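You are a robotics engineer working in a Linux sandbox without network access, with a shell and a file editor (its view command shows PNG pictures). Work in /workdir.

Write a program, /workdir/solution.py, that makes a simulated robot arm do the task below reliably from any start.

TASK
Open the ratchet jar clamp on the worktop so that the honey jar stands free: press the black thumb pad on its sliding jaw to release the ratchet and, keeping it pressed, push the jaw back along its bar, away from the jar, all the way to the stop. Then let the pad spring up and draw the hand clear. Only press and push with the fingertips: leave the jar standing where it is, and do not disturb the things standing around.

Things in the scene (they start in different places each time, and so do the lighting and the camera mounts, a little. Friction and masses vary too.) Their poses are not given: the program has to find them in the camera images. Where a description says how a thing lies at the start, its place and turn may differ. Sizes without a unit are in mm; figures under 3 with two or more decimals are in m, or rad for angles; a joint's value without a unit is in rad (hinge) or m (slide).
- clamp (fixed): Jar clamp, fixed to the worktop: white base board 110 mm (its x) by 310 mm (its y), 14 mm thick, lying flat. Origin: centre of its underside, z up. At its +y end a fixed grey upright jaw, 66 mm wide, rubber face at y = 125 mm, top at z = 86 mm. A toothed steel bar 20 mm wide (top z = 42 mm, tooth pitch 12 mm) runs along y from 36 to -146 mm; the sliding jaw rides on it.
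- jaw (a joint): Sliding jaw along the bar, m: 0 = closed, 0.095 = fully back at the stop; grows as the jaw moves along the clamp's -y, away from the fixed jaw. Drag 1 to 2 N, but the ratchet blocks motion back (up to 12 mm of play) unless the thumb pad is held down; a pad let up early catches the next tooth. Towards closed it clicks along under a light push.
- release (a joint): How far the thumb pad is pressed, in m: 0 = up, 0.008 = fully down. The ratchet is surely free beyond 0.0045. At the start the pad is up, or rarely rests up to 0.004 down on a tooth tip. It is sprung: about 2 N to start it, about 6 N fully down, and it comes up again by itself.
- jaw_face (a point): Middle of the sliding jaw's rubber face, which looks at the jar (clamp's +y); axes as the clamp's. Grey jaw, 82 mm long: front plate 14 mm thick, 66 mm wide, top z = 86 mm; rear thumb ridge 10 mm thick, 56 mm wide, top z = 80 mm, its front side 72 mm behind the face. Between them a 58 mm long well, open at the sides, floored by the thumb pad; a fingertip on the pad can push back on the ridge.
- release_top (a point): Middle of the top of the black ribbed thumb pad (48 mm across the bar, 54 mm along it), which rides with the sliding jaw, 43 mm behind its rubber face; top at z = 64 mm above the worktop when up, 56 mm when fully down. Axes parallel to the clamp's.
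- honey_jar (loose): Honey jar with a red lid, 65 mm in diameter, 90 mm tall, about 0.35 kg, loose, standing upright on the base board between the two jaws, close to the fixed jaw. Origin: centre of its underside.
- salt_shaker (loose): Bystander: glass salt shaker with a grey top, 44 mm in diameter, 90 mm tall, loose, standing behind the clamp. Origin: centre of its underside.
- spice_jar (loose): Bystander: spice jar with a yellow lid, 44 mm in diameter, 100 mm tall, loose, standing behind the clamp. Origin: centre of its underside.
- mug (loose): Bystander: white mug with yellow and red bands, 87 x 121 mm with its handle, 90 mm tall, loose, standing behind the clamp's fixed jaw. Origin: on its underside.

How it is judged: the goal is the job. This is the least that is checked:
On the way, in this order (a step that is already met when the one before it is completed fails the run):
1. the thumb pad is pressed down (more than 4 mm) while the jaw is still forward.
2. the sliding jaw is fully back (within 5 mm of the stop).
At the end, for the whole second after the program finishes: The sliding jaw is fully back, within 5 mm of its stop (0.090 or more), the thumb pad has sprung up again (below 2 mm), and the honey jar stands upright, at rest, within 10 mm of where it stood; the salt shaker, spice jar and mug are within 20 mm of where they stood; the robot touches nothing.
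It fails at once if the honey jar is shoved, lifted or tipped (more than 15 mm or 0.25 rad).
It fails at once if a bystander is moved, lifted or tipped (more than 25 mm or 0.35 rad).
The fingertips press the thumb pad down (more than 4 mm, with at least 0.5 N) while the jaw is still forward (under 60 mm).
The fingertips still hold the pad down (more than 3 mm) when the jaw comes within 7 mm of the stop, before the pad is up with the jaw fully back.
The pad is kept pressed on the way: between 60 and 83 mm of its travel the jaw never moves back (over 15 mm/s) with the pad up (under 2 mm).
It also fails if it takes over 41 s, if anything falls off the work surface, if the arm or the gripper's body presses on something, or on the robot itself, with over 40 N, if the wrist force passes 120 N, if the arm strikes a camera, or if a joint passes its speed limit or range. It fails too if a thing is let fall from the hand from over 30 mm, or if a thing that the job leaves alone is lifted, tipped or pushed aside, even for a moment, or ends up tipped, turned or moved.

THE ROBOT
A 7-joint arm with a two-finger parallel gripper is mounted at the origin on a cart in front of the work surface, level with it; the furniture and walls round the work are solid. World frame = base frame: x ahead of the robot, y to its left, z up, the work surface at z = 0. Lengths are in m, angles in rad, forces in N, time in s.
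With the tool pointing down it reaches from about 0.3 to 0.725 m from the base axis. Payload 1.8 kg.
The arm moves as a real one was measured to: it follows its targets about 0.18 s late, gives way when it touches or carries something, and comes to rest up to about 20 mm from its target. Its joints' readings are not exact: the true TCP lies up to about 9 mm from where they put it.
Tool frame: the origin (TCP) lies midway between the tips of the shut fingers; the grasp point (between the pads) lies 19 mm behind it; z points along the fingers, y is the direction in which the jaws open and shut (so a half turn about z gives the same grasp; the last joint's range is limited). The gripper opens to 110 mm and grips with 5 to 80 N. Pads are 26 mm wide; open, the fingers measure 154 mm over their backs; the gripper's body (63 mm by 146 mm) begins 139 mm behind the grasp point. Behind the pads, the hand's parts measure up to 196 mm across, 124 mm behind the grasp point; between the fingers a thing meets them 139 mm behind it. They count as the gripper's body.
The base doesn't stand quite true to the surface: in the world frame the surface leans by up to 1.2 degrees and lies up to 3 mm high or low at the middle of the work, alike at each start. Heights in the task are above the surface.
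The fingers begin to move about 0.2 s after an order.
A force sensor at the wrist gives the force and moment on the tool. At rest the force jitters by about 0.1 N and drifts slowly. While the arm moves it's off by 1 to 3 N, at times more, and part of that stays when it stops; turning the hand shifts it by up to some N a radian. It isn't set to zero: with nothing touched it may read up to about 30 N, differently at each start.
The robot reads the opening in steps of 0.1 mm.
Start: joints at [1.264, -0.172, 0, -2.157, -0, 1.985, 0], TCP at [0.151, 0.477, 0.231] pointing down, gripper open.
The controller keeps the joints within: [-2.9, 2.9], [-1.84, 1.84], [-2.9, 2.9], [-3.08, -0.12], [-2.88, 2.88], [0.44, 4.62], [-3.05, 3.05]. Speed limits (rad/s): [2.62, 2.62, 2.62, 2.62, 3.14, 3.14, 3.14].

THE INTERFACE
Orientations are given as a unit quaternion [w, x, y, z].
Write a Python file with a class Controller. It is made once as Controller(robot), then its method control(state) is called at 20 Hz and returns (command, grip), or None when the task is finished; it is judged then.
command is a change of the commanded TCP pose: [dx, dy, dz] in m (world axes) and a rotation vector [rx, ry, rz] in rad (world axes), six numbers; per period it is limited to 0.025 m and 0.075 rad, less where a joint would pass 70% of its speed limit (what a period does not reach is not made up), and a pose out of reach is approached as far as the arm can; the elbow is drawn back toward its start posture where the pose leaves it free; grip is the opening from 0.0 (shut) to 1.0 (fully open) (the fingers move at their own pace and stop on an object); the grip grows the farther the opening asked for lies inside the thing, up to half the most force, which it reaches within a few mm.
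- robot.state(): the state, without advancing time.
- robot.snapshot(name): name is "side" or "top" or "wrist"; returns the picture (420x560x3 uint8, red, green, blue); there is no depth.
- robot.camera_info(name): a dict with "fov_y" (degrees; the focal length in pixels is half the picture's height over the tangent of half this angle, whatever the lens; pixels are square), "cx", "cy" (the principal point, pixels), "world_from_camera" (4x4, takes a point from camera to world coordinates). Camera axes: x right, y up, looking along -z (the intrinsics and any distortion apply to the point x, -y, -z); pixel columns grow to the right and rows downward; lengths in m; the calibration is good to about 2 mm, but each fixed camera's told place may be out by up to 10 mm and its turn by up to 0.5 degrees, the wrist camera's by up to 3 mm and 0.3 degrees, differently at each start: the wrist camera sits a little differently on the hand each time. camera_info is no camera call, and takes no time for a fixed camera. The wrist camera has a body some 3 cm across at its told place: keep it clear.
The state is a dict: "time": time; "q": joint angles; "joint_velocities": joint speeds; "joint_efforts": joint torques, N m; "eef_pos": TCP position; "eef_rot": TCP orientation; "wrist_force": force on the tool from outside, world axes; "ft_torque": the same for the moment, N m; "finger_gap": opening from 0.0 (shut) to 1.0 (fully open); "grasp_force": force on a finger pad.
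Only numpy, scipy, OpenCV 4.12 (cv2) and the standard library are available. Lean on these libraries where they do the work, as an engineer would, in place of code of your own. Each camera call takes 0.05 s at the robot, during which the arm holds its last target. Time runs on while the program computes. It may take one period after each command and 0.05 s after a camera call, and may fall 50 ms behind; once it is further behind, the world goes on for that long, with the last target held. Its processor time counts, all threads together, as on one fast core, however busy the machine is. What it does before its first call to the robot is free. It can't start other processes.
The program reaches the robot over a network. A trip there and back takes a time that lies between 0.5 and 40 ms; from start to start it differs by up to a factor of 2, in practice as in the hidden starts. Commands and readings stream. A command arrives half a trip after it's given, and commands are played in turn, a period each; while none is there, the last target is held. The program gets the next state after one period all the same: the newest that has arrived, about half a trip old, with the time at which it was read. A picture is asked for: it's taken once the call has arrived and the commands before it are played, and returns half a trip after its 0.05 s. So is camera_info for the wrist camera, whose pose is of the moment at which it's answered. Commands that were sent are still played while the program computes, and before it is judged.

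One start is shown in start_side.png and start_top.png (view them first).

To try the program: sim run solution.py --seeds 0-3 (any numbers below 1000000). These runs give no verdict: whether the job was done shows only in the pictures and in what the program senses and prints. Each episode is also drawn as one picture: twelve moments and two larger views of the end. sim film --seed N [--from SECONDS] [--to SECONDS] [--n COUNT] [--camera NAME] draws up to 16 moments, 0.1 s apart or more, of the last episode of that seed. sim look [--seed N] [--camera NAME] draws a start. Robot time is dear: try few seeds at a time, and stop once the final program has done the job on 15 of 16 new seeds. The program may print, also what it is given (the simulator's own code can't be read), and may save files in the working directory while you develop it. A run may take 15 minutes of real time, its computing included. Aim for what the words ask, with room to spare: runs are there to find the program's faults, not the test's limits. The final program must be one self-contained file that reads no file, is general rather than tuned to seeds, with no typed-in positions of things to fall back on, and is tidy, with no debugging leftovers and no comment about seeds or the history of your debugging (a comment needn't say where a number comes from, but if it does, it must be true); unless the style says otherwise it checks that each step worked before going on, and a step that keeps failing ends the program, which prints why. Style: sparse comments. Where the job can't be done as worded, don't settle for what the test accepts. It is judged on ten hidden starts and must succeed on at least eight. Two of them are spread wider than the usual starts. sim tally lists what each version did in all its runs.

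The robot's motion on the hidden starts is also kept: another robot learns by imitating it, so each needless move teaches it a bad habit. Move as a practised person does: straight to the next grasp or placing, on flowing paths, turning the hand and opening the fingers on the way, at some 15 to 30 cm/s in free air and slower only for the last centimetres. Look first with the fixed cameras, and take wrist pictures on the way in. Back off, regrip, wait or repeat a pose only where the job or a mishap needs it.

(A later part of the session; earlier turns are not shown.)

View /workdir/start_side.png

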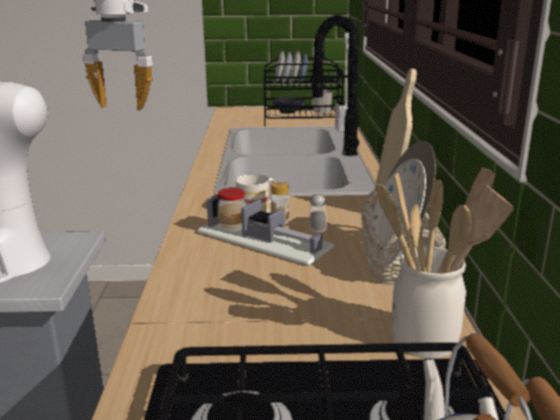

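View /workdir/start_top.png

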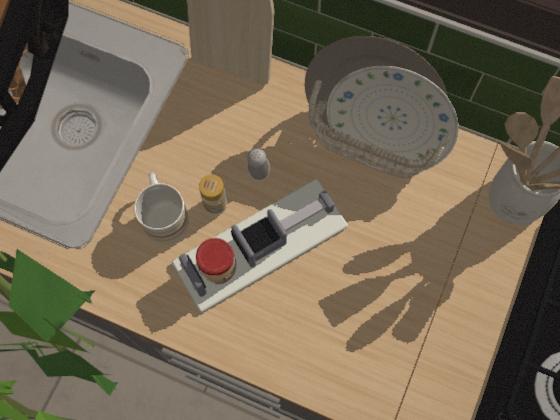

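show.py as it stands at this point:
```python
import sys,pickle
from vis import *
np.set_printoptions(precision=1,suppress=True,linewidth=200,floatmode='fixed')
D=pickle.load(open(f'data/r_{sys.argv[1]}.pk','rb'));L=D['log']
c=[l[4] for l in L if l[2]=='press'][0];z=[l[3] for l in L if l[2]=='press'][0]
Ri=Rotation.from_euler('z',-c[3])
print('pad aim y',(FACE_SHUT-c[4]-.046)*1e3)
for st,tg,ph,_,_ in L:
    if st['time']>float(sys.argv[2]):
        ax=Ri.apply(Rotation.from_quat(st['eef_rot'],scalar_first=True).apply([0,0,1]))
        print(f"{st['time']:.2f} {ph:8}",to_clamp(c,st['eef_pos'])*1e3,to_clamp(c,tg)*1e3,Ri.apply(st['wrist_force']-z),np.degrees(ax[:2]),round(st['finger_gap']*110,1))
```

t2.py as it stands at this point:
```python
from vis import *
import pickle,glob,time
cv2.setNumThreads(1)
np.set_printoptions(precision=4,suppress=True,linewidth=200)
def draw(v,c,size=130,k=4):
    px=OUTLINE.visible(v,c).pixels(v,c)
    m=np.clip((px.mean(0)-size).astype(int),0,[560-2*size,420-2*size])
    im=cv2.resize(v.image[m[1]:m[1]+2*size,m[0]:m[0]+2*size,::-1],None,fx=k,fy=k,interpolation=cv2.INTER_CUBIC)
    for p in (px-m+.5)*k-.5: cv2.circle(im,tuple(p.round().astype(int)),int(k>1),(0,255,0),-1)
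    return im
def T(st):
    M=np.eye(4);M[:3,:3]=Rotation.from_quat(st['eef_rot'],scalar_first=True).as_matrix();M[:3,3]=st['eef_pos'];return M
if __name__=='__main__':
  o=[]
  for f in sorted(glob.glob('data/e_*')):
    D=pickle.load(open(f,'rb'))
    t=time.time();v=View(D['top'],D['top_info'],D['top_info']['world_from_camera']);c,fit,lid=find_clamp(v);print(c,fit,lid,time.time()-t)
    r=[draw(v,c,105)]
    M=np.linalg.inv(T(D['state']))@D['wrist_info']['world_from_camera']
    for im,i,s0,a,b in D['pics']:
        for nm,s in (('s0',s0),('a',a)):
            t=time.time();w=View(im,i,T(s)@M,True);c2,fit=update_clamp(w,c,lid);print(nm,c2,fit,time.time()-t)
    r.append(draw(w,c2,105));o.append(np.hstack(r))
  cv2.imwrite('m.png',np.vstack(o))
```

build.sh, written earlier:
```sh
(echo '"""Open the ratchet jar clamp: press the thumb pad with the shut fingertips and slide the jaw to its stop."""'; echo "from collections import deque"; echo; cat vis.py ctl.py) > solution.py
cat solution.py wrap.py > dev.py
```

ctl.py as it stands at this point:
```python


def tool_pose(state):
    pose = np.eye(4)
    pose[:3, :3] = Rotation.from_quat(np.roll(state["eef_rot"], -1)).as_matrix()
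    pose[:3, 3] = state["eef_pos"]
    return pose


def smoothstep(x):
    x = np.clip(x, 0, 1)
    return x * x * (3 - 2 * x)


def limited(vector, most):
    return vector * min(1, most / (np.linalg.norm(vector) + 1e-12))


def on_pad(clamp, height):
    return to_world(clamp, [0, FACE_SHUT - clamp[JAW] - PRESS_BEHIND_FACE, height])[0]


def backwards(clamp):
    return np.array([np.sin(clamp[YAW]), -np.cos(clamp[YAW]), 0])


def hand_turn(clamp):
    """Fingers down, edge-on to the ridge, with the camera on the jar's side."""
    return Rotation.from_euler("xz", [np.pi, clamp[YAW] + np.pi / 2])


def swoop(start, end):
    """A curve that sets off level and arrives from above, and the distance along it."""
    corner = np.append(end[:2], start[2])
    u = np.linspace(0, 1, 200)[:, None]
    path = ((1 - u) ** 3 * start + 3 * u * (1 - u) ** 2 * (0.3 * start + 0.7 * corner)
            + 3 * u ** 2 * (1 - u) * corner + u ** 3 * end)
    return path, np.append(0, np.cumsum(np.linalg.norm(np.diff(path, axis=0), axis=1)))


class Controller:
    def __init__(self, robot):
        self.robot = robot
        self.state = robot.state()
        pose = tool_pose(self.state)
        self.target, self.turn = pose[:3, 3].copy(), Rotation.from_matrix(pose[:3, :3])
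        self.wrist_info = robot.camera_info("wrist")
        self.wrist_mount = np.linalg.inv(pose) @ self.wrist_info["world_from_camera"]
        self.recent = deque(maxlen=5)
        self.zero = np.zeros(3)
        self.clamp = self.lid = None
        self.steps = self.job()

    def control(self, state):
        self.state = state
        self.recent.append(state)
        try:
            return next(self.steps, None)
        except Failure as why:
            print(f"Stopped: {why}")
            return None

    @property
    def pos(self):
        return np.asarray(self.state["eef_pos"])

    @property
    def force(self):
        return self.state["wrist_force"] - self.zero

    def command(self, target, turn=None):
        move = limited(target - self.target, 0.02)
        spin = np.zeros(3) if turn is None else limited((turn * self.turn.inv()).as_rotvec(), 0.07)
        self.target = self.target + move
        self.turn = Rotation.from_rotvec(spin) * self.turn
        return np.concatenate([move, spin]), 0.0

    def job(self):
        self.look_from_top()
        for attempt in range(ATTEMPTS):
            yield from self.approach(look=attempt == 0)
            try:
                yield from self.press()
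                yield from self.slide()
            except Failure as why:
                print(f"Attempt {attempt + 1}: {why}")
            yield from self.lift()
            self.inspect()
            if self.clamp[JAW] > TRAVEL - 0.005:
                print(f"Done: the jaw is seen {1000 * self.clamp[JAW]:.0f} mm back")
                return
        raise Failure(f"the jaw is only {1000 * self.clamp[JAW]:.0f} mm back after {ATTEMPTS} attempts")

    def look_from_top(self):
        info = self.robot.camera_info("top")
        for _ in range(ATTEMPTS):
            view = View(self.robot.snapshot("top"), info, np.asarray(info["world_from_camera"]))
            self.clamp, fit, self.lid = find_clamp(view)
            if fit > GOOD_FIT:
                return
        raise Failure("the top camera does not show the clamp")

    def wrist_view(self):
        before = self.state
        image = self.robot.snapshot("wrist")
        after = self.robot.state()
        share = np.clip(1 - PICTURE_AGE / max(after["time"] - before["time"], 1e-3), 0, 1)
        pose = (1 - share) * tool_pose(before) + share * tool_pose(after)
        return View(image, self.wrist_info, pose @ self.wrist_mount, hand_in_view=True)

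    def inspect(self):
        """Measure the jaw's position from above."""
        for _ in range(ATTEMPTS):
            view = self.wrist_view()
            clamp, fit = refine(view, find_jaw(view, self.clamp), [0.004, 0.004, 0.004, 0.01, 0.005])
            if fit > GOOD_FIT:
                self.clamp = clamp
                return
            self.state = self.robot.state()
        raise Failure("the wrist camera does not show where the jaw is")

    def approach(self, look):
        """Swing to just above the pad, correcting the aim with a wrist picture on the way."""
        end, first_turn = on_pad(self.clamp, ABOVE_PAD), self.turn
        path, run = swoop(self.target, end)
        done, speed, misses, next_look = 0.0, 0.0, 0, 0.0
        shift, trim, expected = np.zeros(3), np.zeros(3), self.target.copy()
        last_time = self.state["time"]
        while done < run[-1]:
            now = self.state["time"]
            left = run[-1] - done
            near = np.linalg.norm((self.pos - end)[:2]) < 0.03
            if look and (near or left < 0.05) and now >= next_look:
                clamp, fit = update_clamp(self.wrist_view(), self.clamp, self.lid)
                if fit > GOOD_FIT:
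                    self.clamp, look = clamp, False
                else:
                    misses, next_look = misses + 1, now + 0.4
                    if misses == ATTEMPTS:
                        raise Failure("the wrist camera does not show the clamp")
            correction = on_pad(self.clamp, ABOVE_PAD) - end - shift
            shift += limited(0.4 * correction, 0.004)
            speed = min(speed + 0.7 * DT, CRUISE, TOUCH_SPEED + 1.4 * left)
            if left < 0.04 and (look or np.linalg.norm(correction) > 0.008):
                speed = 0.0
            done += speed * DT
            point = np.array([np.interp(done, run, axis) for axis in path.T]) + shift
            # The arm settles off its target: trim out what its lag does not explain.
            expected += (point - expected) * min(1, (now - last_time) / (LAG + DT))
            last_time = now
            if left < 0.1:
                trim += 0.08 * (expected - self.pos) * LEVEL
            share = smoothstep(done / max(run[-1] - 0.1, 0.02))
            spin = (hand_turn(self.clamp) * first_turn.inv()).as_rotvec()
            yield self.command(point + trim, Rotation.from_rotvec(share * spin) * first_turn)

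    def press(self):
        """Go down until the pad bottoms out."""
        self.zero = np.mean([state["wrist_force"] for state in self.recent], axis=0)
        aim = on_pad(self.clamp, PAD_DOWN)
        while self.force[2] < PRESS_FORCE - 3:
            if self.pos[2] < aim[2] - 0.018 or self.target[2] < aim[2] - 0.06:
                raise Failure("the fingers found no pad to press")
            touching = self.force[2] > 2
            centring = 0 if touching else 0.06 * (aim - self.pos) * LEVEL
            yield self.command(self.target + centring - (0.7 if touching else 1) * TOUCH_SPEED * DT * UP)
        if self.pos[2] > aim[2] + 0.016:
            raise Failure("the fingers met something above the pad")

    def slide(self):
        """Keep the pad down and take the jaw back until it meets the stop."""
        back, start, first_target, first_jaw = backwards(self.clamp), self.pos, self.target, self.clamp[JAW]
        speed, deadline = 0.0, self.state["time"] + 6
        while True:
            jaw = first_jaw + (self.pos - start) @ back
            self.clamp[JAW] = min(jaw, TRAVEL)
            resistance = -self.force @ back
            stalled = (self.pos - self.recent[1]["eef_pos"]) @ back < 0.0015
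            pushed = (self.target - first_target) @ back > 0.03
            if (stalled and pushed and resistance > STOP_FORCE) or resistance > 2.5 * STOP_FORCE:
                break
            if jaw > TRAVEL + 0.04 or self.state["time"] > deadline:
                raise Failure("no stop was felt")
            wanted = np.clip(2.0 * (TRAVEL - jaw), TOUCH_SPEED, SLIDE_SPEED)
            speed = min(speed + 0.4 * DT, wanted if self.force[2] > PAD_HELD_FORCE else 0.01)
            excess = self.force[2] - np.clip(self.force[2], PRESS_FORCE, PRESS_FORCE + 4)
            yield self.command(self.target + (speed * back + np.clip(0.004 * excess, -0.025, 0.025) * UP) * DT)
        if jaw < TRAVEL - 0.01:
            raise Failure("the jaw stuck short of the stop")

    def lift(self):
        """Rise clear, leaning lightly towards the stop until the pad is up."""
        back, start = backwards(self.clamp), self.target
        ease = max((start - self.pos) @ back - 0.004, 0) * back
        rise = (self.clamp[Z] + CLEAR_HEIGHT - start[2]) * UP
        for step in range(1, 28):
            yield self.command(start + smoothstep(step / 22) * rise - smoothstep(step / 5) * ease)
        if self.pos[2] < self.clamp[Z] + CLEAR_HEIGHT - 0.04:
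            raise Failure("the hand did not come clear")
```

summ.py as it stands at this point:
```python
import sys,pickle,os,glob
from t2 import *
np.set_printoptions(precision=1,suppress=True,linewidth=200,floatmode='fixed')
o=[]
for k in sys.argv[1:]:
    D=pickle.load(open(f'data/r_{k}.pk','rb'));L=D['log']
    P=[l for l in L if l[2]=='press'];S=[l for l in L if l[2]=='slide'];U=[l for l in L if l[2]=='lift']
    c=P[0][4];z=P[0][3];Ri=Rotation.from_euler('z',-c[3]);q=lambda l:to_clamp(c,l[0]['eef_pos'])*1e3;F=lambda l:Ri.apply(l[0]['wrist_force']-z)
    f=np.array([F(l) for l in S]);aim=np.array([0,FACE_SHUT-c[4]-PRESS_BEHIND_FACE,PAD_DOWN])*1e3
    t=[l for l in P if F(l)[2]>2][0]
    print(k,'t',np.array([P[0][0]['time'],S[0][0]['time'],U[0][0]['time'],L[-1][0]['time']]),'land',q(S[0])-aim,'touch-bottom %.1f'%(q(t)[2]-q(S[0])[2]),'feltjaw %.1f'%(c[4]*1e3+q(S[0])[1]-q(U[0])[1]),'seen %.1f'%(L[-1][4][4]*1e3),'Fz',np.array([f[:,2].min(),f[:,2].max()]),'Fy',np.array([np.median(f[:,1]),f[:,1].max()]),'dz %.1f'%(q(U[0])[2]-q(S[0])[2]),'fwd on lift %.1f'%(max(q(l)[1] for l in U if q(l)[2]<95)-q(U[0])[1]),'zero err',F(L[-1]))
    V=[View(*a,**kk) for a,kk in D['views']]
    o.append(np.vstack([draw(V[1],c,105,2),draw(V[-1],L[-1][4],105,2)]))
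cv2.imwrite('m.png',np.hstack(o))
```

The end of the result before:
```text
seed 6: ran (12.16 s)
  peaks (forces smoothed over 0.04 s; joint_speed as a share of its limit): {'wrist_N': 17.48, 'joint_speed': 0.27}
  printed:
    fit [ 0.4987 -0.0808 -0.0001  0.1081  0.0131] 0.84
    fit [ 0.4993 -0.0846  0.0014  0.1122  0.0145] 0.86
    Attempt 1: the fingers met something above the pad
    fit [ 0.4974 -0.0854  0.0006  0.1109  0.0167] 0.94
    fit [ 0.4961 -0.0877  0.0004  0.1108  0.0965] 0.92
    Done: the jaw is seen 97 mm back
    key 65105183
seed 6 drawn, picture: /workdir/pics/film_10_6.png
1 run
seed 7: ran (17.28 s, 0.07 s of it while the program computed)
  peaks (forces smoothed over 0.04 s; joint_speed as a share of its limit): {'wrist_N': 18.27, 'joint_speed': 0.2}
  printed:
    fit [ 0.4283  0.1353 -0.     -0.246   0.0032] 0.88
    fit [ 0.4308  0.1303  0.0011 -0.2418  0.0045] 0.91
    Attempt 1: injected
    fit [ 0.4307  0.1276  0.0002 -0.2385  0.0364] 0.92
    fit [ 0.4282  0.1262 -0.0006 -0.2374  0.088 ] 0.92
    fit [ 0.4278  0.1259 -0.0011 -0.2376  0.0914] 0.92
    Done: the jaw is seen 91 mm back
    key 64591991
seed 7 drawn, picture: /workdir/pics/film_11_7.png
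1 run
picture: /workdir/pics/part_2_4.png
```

```bash
cd /workdir; python3 show.py 64591991 8.5 | awk 'NR%2==0'; cat > t5.py <<'E'
from t2 import *
D=pickle.load(open('data/r_64591991.pk','rb'))
V=[View(*a,**k) for a,k in D['views']]
cv2.imwrite('m.png',np.hstack([draw(V[3],np.array([0.4282,0.1262,-0.0006,-0.2374,0.088]),110),draw(V[4],D['log'][-1][4],110)]))
E
python3 t5.py
```

View /workdir/m.png

View /workdir/pics/part_2_4.png

```text
8.53 slide    [  2.1 -28.8  57.0] [  2.0 -47.3  39.7] [-3.7 -0.5 12.8] [-0.4 -0.6] 0.5
8.62 slide    [  2.2 -29.1  56.9] [  2.1 -57.3  39.7] [-4.6  1.5 14.9] [-0.4 -0.5] 0.5
8.72 slide    [  2.3 -30.4  56.7] [  2.1 -67.3  39.7] [-5.3  2.6 16.1] [-0.5 -0.3] 0.5
8.82 slide    [  2.3 -35.5  56.7] [  2.1 -77.3  39.8] [-5.8  3.3 16.4] [-0.6 -0.2] 0.5
8.93 slide    [  2.2 -43.7  56.7] [  2.2 -86.8  39.9] [-6.2  2.6 15.8] [-0.7 -0.2] 0.5
9.03 slide    [  2.0 -53.7  56.7] [  2.2 -94.3  39.9] [-5.7  3.3 15.7] [-0.8 -0.1] 0.5
9.12 slide    [  1.8 -64.1  56.7] [  2.2 -99.7  39.9] [-5.3  2.1 14.9] [-0.9  0.0] 0.5
9.22 slide    [  1.7 -73.6  56.7] [   2.2 -104.2   39.9] [-5.6  2.5 15.0] [-1.0  0.2] 0.5
9.32 slide    [  1.5 -81.0  56.7] [   2.2 -108.7   39.9] [-4.8  2.0 15.3] [-1.0  0.3] 0.5
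9.43 slide    [  1.4 -86.4  56.7] [   2.3 -113.2   39.9] [-5.5  1.7 15.4] [-1.0  0.4] 0.5
9.53 slide    [  1.3 -90.6  56.7] [   2.3 -117.7   39.9] [-5.6  2.0 15.9] [-1.0  0.4] 0.5
9.62 slide    [  2.1 -92.4  56.7] [   2.3 -122.2   39.9] [-5.8  6.6 14.8] [-0.8  0.5] 0.5
9.72 lift     [  2.2 -92.6  56.7] [   2.3 -121.5   40.7] [-5.3  7.2 14.0] [-0.7  0.6] 0.5
9.82 lift     [  3.2 -94.3  56.7] [   2.2 -106.4   46.9] [-4.5  7.1 14.0] [-0.5  0.7] 0.5
9.93 lift     [  4.9 -97.1  56.8] [  2.2 -96.6  58.2] [-2.8  4.8 12.0] [-0.3  0.7] 0.5
10.03 lift     [  4.9 -96.5  57.1] [  2.2 -96.6  73.2] [-1.6 -0.2  9.7] [-0.3  0.7] 0.5
10.12 lift     [  5.0 -93.9  58.1] [  2.2 -96.6  90.7] [-0.9 -0.7  4.9] [-0.1  0.7] 0.5
10.22 lift     [  5.0 -91.3  61.6] [  2.2 -96.6 109.5] [-0.7  0.2  2.1] [-0.1  0.6] 0.5
10.32 lift     [  4.7 -90.1  70.5] [  2.2 -96.6 128.3] [-0.6  0.5 -1.5] [-0.4  0.5] 0.5
10.43 lift     [  4.6 -89.0  84.4] [  2.2 -96.6 145.8] [ 0.3  0.4 -0.3] [-0.7  0.5] 0.5
10.53 lift     [  5.2 -88.2 102.6] [  2.2 -96.6 160.8] [ 0.2 -1.0  0.7] [-0.8  0.5] 0.5
10.62 lift     [  6.0 -87.7 122.9] [  2.2 -96.6 172.0] [-0.8 -0.5  2.0] [-0.7  0.6] 0.5
10.72 lift     [  6.4 -87.5 142.3] [  2.2 -96.6 178.2] [-1.9  0.8  1.7] [-0.5  0.8] 0.5
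10.82 lift     [  6.4 -87.6 158.4] [  2.2 -96.6 179.1] [-0.1  0.6  2.0] [-0.2  0.9] 0.5
10.93 lift     [  6.4 -87.7 169.7] [  2.2 -96.6 179.1] [0.6 0.7 0.4] [0.0 1.0] 0.5
11.03 lift     [  6.5 -87.7 175.3] [  2.2 -96.6 179.1] [0.6 0.8 1.0] [0.2 1.1] 0.5
11.22 approach [  6.1 -88.1 176.0] [  1.1 -91.5 178.5] [-0.1  0.1  0.0] [0.2 1.0] 0.5
11.32 approach [  6.1 -88.2 176.0] [ -1.1 -86.1 168.5] [ 0.2 -0.0  0.0] [0.2 1.0] 0.5
11.42 approach [  5.7 -87.3 176.0] [ -2.4 -84.2 152.8] [ 0.2 -0.3 -0.1] [0.3 0.9] 0.5
11.52 approach [  4.1 -84.6 174.9] [ -3.4 -83.7 139.1] [-0.0  0.2  1.0] [0.2 0.7] 0.5
11.62 approach [  0.1 -82.4 168.2] [ -3.7 -83.7 127.2] [0.1 0.3 1.6] [-0.2  0.3] 0.5
11.72 approach [ -2.0 -81.0 155.8] [ -3.6 -84.0 116.9] [-0.7  0.0  1.2] [-0.4  0.1] 0.5
11.82 approach [ -3.5 -81.0 140.9] [ -3.2 -84.3 108.0] [-0.0 -0.4 -0.7] [-0.5 -0.1] 0.5
11.92 approach [ -4.6 -81.4 127.0] [ -2.7 -84.5 100.3] [0.3 0.4 0.4] [-0.7 -0.2] 0.5
12.02 approach [ -5.0 -81.5 115.6] [ -2.1 -84.6  93.7] [-0.4  0.6 -0.4] [-0.9 -0.2] 0.5
12.12 approach [ -4.8 -81.5 106.7] [ -1.5 -84.7  87.9] [0.0 0.8 0.4] [-0.9 -0.3] 0.5
12.22 approach [ -4.3 -81.4  99.6] [ -0.9 -84.8  83.2] [1.1 0.9 0.5] [-0.9 -0.3] 0.5
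12.32 press    [ -3.6 -81.3  93.6] [ -0.6 -84.8  78.7] [ 0.2  0.5 -0.1] [-0.9 -0.3] 0.5
12.42 press    [ -2.9 -81.5  88.5] [ -0.4 -84.8  74.2] [ 0.4  0.4 -0.1] [-0.9 -0.3] 0.5
12.52 press    [ -2.4 -81.6  83.9] [ -0.2 -84.8  69.7] [-0.2 -0.1 -0.1] [-0.9 -0.3] 0.5
12.62 press    [ -1.9 -81.7  79.6] [ -0.1 -84.8  65.2] [ 0.5  0.3 -0.4] [-0.9 -0.4] 0.5
12.72 press    [ -1.6 -81.8  75.3] [ -0.1 -84.8  60.7] [-0.2  0.5  0.2] [-0.8 -0.4] 0.5
12.82 press    [ -1.3 -81.9  71.0] [ -0.1 -84.7  56.2] [0.3 0.6 0.5] [-0.8 -0.4] 0.5
12.92 press    [ -1.2 -81.9  66.5] [ -0.1 -84.7  51.7] [-0.7  0.7  0.6] [-0.8 -0.4] 0.5
13.02 press    [ -1.0 -81.9  62.7] [ -0.1 -84.7  48.6] [-0.4  0.7  3.3] [-0.8 -0.4] 0.5
13.12 press    [ -1.0 -81.9  60.1] [ -0.1 -84.7  45.4] [-1.8  0.2  4.8] [-0.8 -0.4] 0.5
13.22 press    [ -0.9 -81.8  58.0] [ -0.1 -84.7  42.3] [-1.6  0.1  5.1] [-0.8 -0.4] 0.5
13.32 slide    [ -0.8 -81.7  57.0] [ -0.1 -87.7  41.8] [-3.9 -1.2 12.5] [-0.7 -0.3] 0.5
13.42 slide    [ -0.8 -81.7  57.0] [ -0.0 -92.2  41.8] [-3.8 -0.8 12.4] [-0.7 -0.3] 0.5
13.52 slide    [ -0.7 -81.9  56.9] [ -0.0 -96.7  41.8] [-4.3  0.4 12.7] [-0.8 -0.3] 0.5
13.62 slide    [ -0.6 -82.2  56.9] [   0.0 -101.2   41.8] [-4.7  1.9 13.6] [-0.8 -0.2] 0.5
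13.72 slide    [ -0.5 -83.4  56.7] [   0.0 -105.7   41.8] [-6.1  1.8 15.1] [-0.8 -0.2] 0.5
13.82 slide    [ -0.5 -85.8  56.7] [   0.0 -110.2   41.8] [-5.7  2.0 15.8] [-0.8 -0.2] 0.5
13.92 slide    [ -0.4 -88.4  56.9] [   0.1 -114.7   41.8] [-4.5  5.0 12.5] [-0.8 -0.1] 0.5
14.02 slide    [ -0.0 -89.0  56.7] [   0.1 -119.2   41.8] [-5.4  6.3 13.9] [-0.7  0.1] 0.5
14.12 slide    [  0.5 -89.9  56.8] [   0.1 -123.7   41.8] [-4.5  6.9 12.6] [-0.6  0.2] 0.5
14.22 slide    [  2.2 -92.8  56.8] [   0.1 -128.2   41.8] [-4.5  6.7 12.9] [-0.4  0.3] 0.5
14.32 slide    [  4.3 -97.1  56.8] [   0.1 -132.7   41.8] [-3.4  6.6 11.8] [-0.2  0.5] 0.5
14.42 slide    [  5.1 -99.2  56.8] [   0.2 -137.2   41.2] [-3.6 11.6 10.9] [-0.2  0.8] 0.5
14.52 lift     [  5.1 -99.2  56.8] [   0.2 -135.7   42.0] [-3.9 12.3 11.0] [-0.1  0.9] 0.5
14.62 lift     [  5.1 -99.2  56.8] [   0.1 -116.0   48.1] [-3.9 14.5 11.0] [0.0 1.0] 0.5
14.72 lift     [  5.1 -99.1  56.9] [   0.0 -103.2   59.2] [-2.9 12.7  8.9] [0.1 1.1] 0.5
14.82 lift     [  5.0 -98.3  57.1] [   0.0 -103.2   73.9] [-1.1  1.3  8.6] [0.1 1.1] 0.5
14.92 lift     [  5.0 -97.2  57.9] [   0.0 -103.2   91.2] [-0.4 -0.9  5.7] [0.2 1.1] 0.5
15.02 lift     [  4.8 -96.0  62.0] [   0.0 -103.2  109.7] [ 0.6 -1.2  2.4] [0.1 1.0] 0.5
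15.12 lift     [  4.0 -95.4  71.5] [   0.0 -103.2  128.2] [0.8 0.2 0.1] [-0.3  0.9] 0.5
15.22 lift     [  2.7 -94.6  85.2] [   0.0 -103.2  145.4] [ 1.1  0.8 -0.5] [-0.7  0.8] 0.5
15.32 lift     [  2.7 -93.7 103.1] [   0.0 -103.2  160.2] [1.3 0.1 0.6] [-0.9  0.9] 0.5
15.42 lift     [  3.2 -93.0 123.0] [   0.0 -103.2  171.3] [0.2 1.0 0.3] [-0.8  1.0] 0.5
15.52 lift     [  3.5 -92.6 142.0] [   0.0 -103.2  177.4] [-0.4  1.1  0.6] [-0.6  1.1] 0.5
15.62 lift     [  3.6 -92.5 157.8] [   0.0 -103.2  178.2] [-0.8 -0.4 -0.3] [-0.3  1.3] 0.5
15.72 lift     [  3.6 -92.5 169.0] [   0.0 -103.2  178.2] [1.1 0.4 0.3] [-0.1  1.4] 0.5
15.82 lift     [  3.6 -92.5 174.4] [   0.0 -103.2  178.2] [0.1 0.4 0.7] [0.1 1.5] 0.5
```

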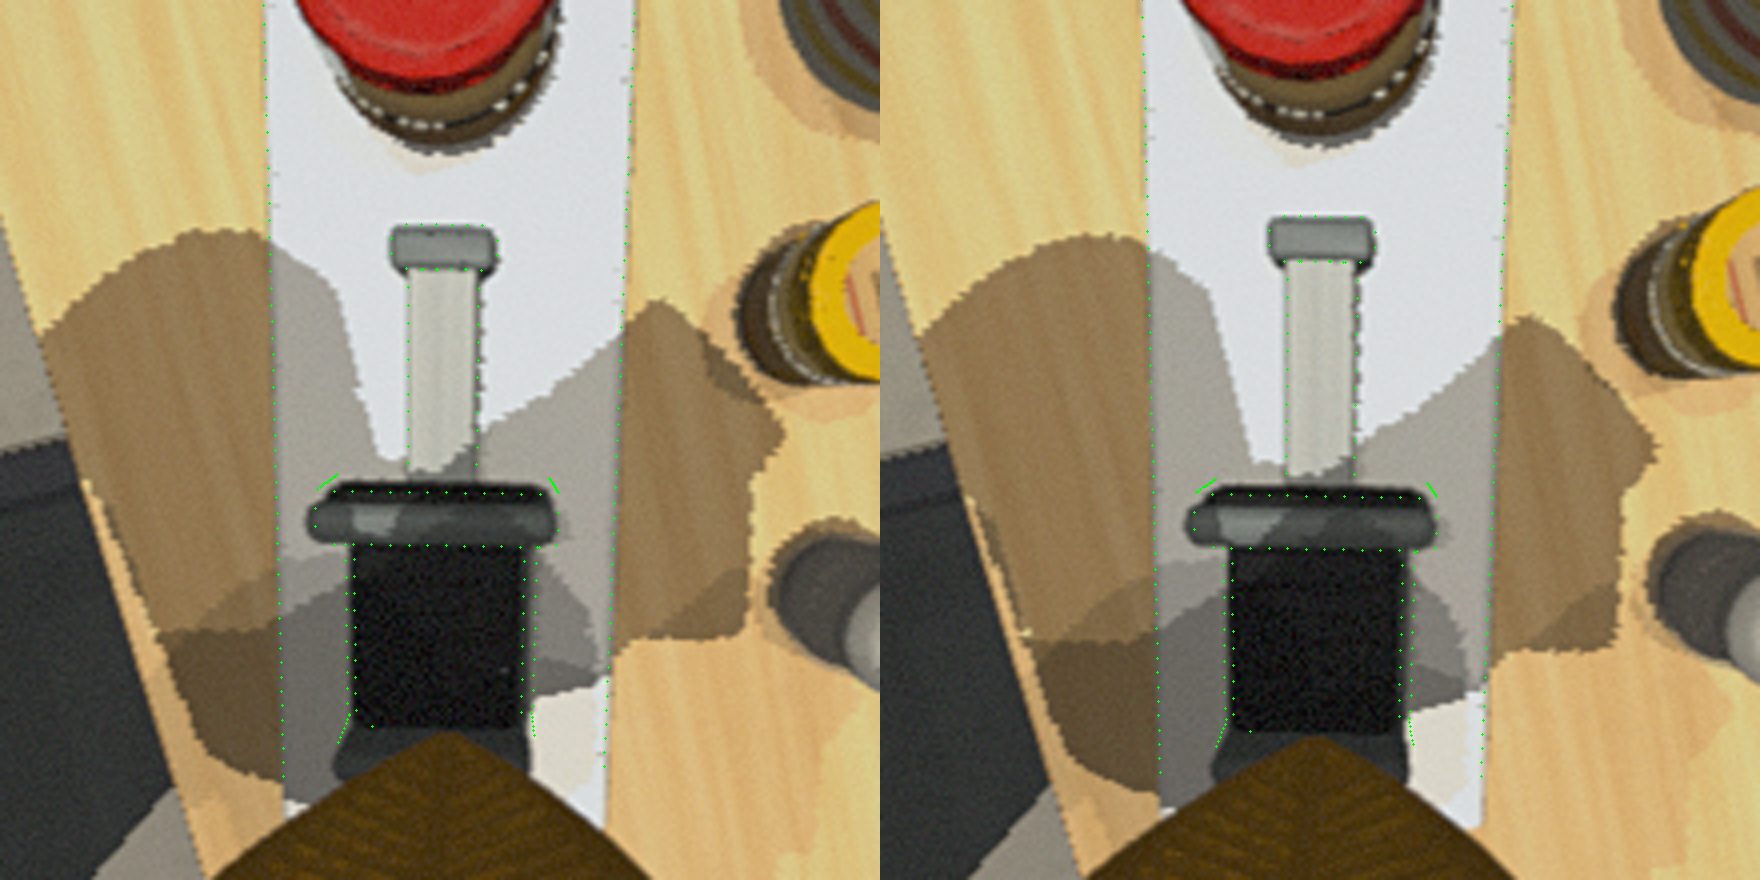

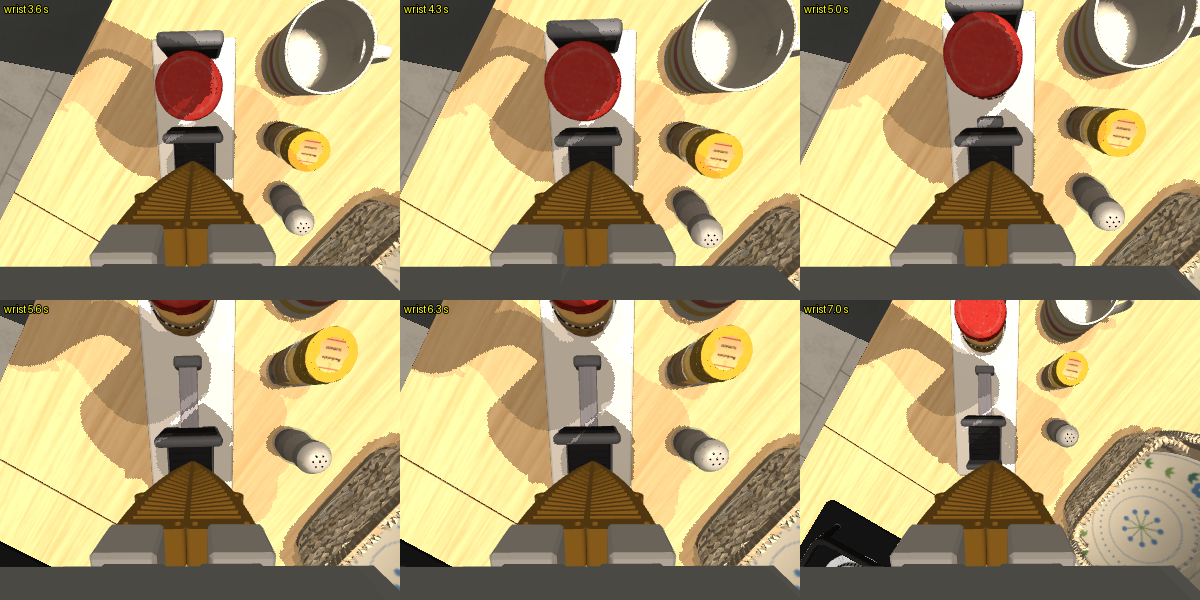

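```bash
cd /workdir; python3 - <<'E'
s=open('ctl.py').read()
s=s.replace('''        """Rise clear, leaning lightly towards the stop until the pad is up."""
        back, start = backwards(self.clamp), self.target
        ease = max((start - self.pos) @ back - 0.004, 0) * back
''','''        """Rise clear, still leaning towards the stop so that the fingers cannot drag the jaw forward."""
        back, start = backwards(self.clamp), self.target
        ease = np.clip((start - self.pos) @ back, 0, 0.008) * back
''')
s=s.replace("self.clamp[JAW] > TRAVEL - 0.005","self.clamp[JAW] > TRAVEL - 0.003")
open('ctl.py','w').write(s)
s=open('summ.py').read()
s=s.replace("'zero err',F(L[-1]))","'Fy lift',np.array([F(l)[1] for l in U if q(l)[2]<q(U[0])[2]+12]).min().round(1),'drift',q(L[-1])[:2]-q(U[0])[:2])")
open('summ.py','w').write(s)
E
sh build.sh; sim run dev.py --seeds 7,11,12,156 | tee out.txt; python3 summ.py $(awk '/key/{print $2}' out.txt); python3 show.py $(awk '/key/{print $2}' out.txt|head -1) 5.2
```

```text
seed 7: ran (8.87 s)
  peaks (forces smoothed over 0.04 s; joint_speed as a share of its limit): {'wrist_N': 18.39, 'joint_speed': 0.24}
  printed:
    fit [ 0.4283  0.1353 -0.     -0.246   0.0032] 0.88
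    fit [ 0.4309  0.1303  0.001  -0.2416  0.0045] 0.91
    fit [ 0.4274  0.1261  0.0006 -0.2394  0.0929] 0.9
    Done: the jaw is seen 93 mm back
    key 64591991
seed 11: ran (8.49 s, 0.07 s of it while the program computed)
  peaks (forces smoothed over 0.04 s; joint_speed as a share of its limit): {'wrist_N': 16.44, 'joint_speed': 0.21}
  printed:
    fit [ 0.4377  0.0584 -0.0002 -0.6366  0.0226] 0.93
    fit [ 0.4542  0.0506 -0.0016 -0.6352  0.0249] 0.9
    fit [ 0.451   0.0481 -0.0049 -0.6317  0.0949] 0.92
    Done: the jaw is seen 95 mm back
    key 73912751
seed 12: ran (8.62 s, 0.06 s of it while the program computed)
  peaks (forces smoothed over 0.04 s; joint_speed as a share of its limit): {'wrist_N': 15.23, 'joint_speed': 0.24}
  printed:
    fit [ 0.5726  0.1732 -0.0001 -0.0728  0.0147] 0.91
    fit [ 0.5733  0.1629  0.0027 -0.063   0.0164] 0.91
    fit [ 0.5716  0.1599  0.0012 -0.0611  0.0944] 0.89
    Done: the jaw is seen 94 mm back
    key 72748277
seed 156: ran (9.53 s, 0.07 s of it while the program computed)
  peaks (forces smoothed over 0.04 s; joint_speed as a share of its limit): {'wrist_N': 17.44, 'joint_speed': 0.25}
  printed:
    fit [ 0.4723 -0.1933 -0.0002 -0.4515 -0.0018] 0.87
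    fit [ 0.469  -0.186   0.003  -0.4438 -0.0017] 0.91
    fit [ 0.4657 -0.1878  0.0019 -0.4417  0.0936] 0.91
    Done: the jaw is seen 94 mm back
    key 70846042
seed 7 drawn, picture: /workdir/pics/film_15_7.png
seed 11 drawn, picture: /workdir/pics/film_15_11.png
seed 12 drawn, picture: /workdir/pics/film_15_12.png
seed 156 drawn, picture: /workdir/pics/film_15_156.png
4 run
64591991 t [2.9 4.0 6.1 7.5] land [-0.3  0.8  1.3] touch-bottom 7.1 feltjaw 110.5 seen 92.9 Fz [ 9.7 15.9] Fy [ 2.8 13.2] dz -0.4 fwd on lift 0.1 Fy lift 11.2 drift [ -2.0 -22.8]
73912751 t [3.2 4.2 5.8 7.1] land [1.7 2.2 4.3] touch-bottom 6.0 feltjaw 98.6 seen 94.9 Fz [ 8.3 15.5] Fy [2.1 6.6] dz -0.7 fwd on lift 0.0 Fy lift 0.7 drift [  1.6 -17.8]
72748277 t [3.2 4.3 5.9 7.2] land [1.4 3.1 1.9] touch-bottom 7.0 feltjaw 97.3 seen 94.4 Fz [10.0 14.0] Fy [2.7 6.0] dz -0.1 fwd on lift 0.0 Fy lift 0.2 drift [  5.8 -13.0]
70846042 t [4.0 5.1 6.8 8.1] land [1.6 0.4 1.2] touch-bottom 7.0 feltjaw 94.9 seen 93.6 Fz [11.3 16.3] Fy [2.0 6.5] dz -0.2 fwd on lift 0.0 Fy lift 1.7 drift [  8.3 -12.1]
pad aim y 2.547847361458834
5.21 slide    [ -1.1 -67.6  56.7] [ -0.5 -95.6  40.3] [-5.0  1.9 15.0] [-1.1  0.8] 0.5
5.26 slide    [ -1.2 -71.5  56.8] [ -0.5 -97.9  40.3] [-5.0  2.2 15.8] [-1.1  0.8] 0.5
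5.31 slide    [ -1.2 -74.9  56.8] [  -0.5 -100.1   40.3] [-5.6  1.2 14.6] [-1.1  0.8] 0.5
5.36 slide    [ -1.3 -77.9  56.8] [  -0.5 -102.4   40.3] [-5.0  1.3 14.5] [-1.1  0.8] 0.5
5.41 slide    [ -1.3 -80.7  56.8] [  -0.5 -104.6   40.3] [-5.2  2.0 15.3] [-1.1  0.8] 0.5
5.46 slide    [ -1.4 -83.1  56.7] [  -0.5 -106.9   40.3] [-5.1  2.6 15.5] [-1.1  0.8] 0.5
5.51 slide    [ -0.9 -84.8  56.9] [  -0.5 -109.1   40.3] [-5.0  5.7 13.7] [-1.0  0.9] 0.5
5.56 slide    [ -0.2 -85.7  56.8] [  -0.5 -111.4   40.3] [-5.2  6.1 13.2] [-0.9  1.0] 0.5
5.61 slide    [  0.1 -86.2  56.8] [  -0.5 -113.6   40.3] [-5.4  6.8 13.9] [-0.7  1.1] 0.5
5.66 slide    [  0.4 -86.7  56.8] [  -0.5 -115.9   40.3] [-4.7  6.7 12.6] [-0.6  1.1] 0.5
5.71 slide    [  0.9 -87.6  56.8] [  -0.5 -118.1   40.3] [-4.2  6.7 12.7] [-0.5  1.1] 0.5
5.76 slide    [  1.7 -89.0  56.8] [  -0.5 -120.4   40.3] [-4.5  7.0 13.3] [-0.4  1.2] 0.5
5.81 slide    [  2.5 -90.7  56.8] [  -0.5 -122.6   40.3] [-4.1  6.6 12.9] [-0.3  1.2] 0.5
5.86 slide    [  3.5 -92.9  56.8] [  -0.5 -124.9   40.3] [-4.0  7.1 13.6] [-0.3  1.2] 0.5
5.91 slide    [  4.4 -95.1  56.8] [  -0.5 -127.1   40.3] [-3.4  6.8 12.4] [-0.2  1.3] 0.5
5.96 slide    [  5.3 -97.6  56.8] [  -0.5 -129.4   40.3] [-3.4  6.4 12.2] [-0.1  1.3] 0.5
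6.01 slide    [  5.6 -98.7  56.8] [  -0.5 -131.6   40.3] [-4.3 13.2 11.8] [-0.1  1.4] 0.4
6.06 slide    [  5.5 -98.6  56.8] [  -0.5 -133.9   40.1] [-3.5 10.6 11.1] [0.0 1.5] 0.5
6.11 lift     [  5.6 -98.7  56.8] [  -0.5 -133.1   40.9] [-3.7 13.1 11.2] [0.1 1.5] 0.5
6.16 lift     [  5.6 -98.7  56.8] [  -0.5 -131.1   43.3] [-3.6 14.0 10.8] [0.2 1.5] 0.5
6.21 lift     [  5.5 -98.8  56.8] [  -0.5 -128.7   47.2] [-4.1 15.6 10.6] [0.3 1.5] 0.5
6.26 lift     [  5.6 -98.8  56.8] [  -0.5 -126.7   52.3] [-3.6 16.1 10.2] [0.4 1.5] 0.5
6.31 lift     [  5.6 -98.8  56.9] [  -0.5 -125.9   58.5] [-2.9 15.2  8.1] [0.4 1.5] 0.5
6.36 lift     [  5.6 -98.7  57.0] [  -0.5 -125.9   65.6] [-2.2 14.2  6.5] [0.5 1.5] 0.5
6.41 lift     [  5.6 -98.6  57.1] [  -0.5 -125.9   73.6] [-2.1 12.7  5.0] [0.5 1.4] 0.5
6.46 lift     [  5.8 -98.6  57.4] [  -0.5 -125.9   82.1] [-2.8 11.8  2.3] [0.5 1.4] 0.5
6.51 lift     [  5.8 -98.7  57.8] [  -0.5 -125.9   91.2] [-2.0 11.9  1.1] [0.6 1.4] 0.5
6.56 lift     [  5.7 -98.7  58.9] [  -0.5 -125.9  100.5] [-0.8 12.1  0.4] [0.6 1.3] 0.5
6.61 lift     [  5.6 -98.9  61.3] [  -0.5 -125.9  110.0] [ 0.7 11.2 -0.5] [0.6 1.3] 0.5
6.66 lift     [  5.4 -99.1  65.1] [  -0.5 -125.9  119.6] [ 1.0 11.2 -2.3] [0.6 1.3] 0.5
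6.71 lift     [  4.9 -99.5  70.2] [  -0.5 -125.9  128.9] [ 0.3 11.3 -5.8] [0.4 1.3] 0.5
6.76 lift     [   4.0 -100.0   76.3] [  -0.5 -125.9  138.0] [ 0.7  7.8 -4.3] [0.2 1.3] 0.5
6.81 lift     [   2.9 -102.0   83.6] [  -0.5 -125.9  146.5] [-0.8  1.6 -0.1] [-0.2  1.2] 0.5
6.86 lift     [   2.0 -107.3   92.1] [  -0.5 -125.9  154.5] [ 0.5  0.5 -0.1] [-0.5  0.8] 0.5
6.91 lift     [   2.0 -112.9  101.9] [  -0.5 -125.9  161.6] [-0.2  0.1 -0.2] [-0.7  0.6] 0.5
6.96 lift     [   2.6 -117.3  112.4] [  -0.5 -125.9  167.8] [-1.7 -1.2  1.1] [-0.8  0.5] 0.5
7.01 lift     [   3.3 -120.4  123.1] [  -0.5 -125.9  172.9] [-0.2 -0.4  0.5] [-0.7  0.6] 0.5
7.06 lift     [   3.8 -122.1  133.6] [  -0.5 -125.9  176.7] [-1.9 -0.6  2.0] [-0.6  0.7] 0.5
7.11 lift     [   4.0 -122.9  143.4] [  -0.5 -125.9  179.2] [-0.4  0.6  1.0] [-0.5  0.8] 0.5
7.16 lift     [   4.0 -122.9  152.3] [  -0.5 -125.9  180.0] [-0.8 -0.0  1.0] [-0.3  0.8] 0.5
7.21 lift     [   3.9 -122.6  160.0] [  -0.5 -125.9  180.0] [-0.3 -0.9  1.1] [-0.2  0.9] 0.5
7.26 lift     [   3.7 -122.1  166.3] [  -0.5 -125.9  180.0] [-0.2  0.3  1.6] [0.0 0.9] 0.5
7.31 lift     [   3.6 -121.7  171.3] [  -0.5 -125.9  180.0] [-0.1  0.6  2.0] [0.1 0.9] 0.5
7.36 lift     [   3.5 -121.5  174.6] [  -0.5 -125.9  180.0] [0.0 1.1 1.1] [0.3 0.9] 0.5
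7.41 lift     [   3.6 -121.4  176.5] [  -0.5 -125.9  180.0] [-0.8  0.3  1.3] [0.4 0.8] 0.5
7.46          [   3.5 -121.5  177.2] [  -0.5 -125.9  180.0] [-0.6  0.5  0.6] [0.4 0.8] 0.5
```

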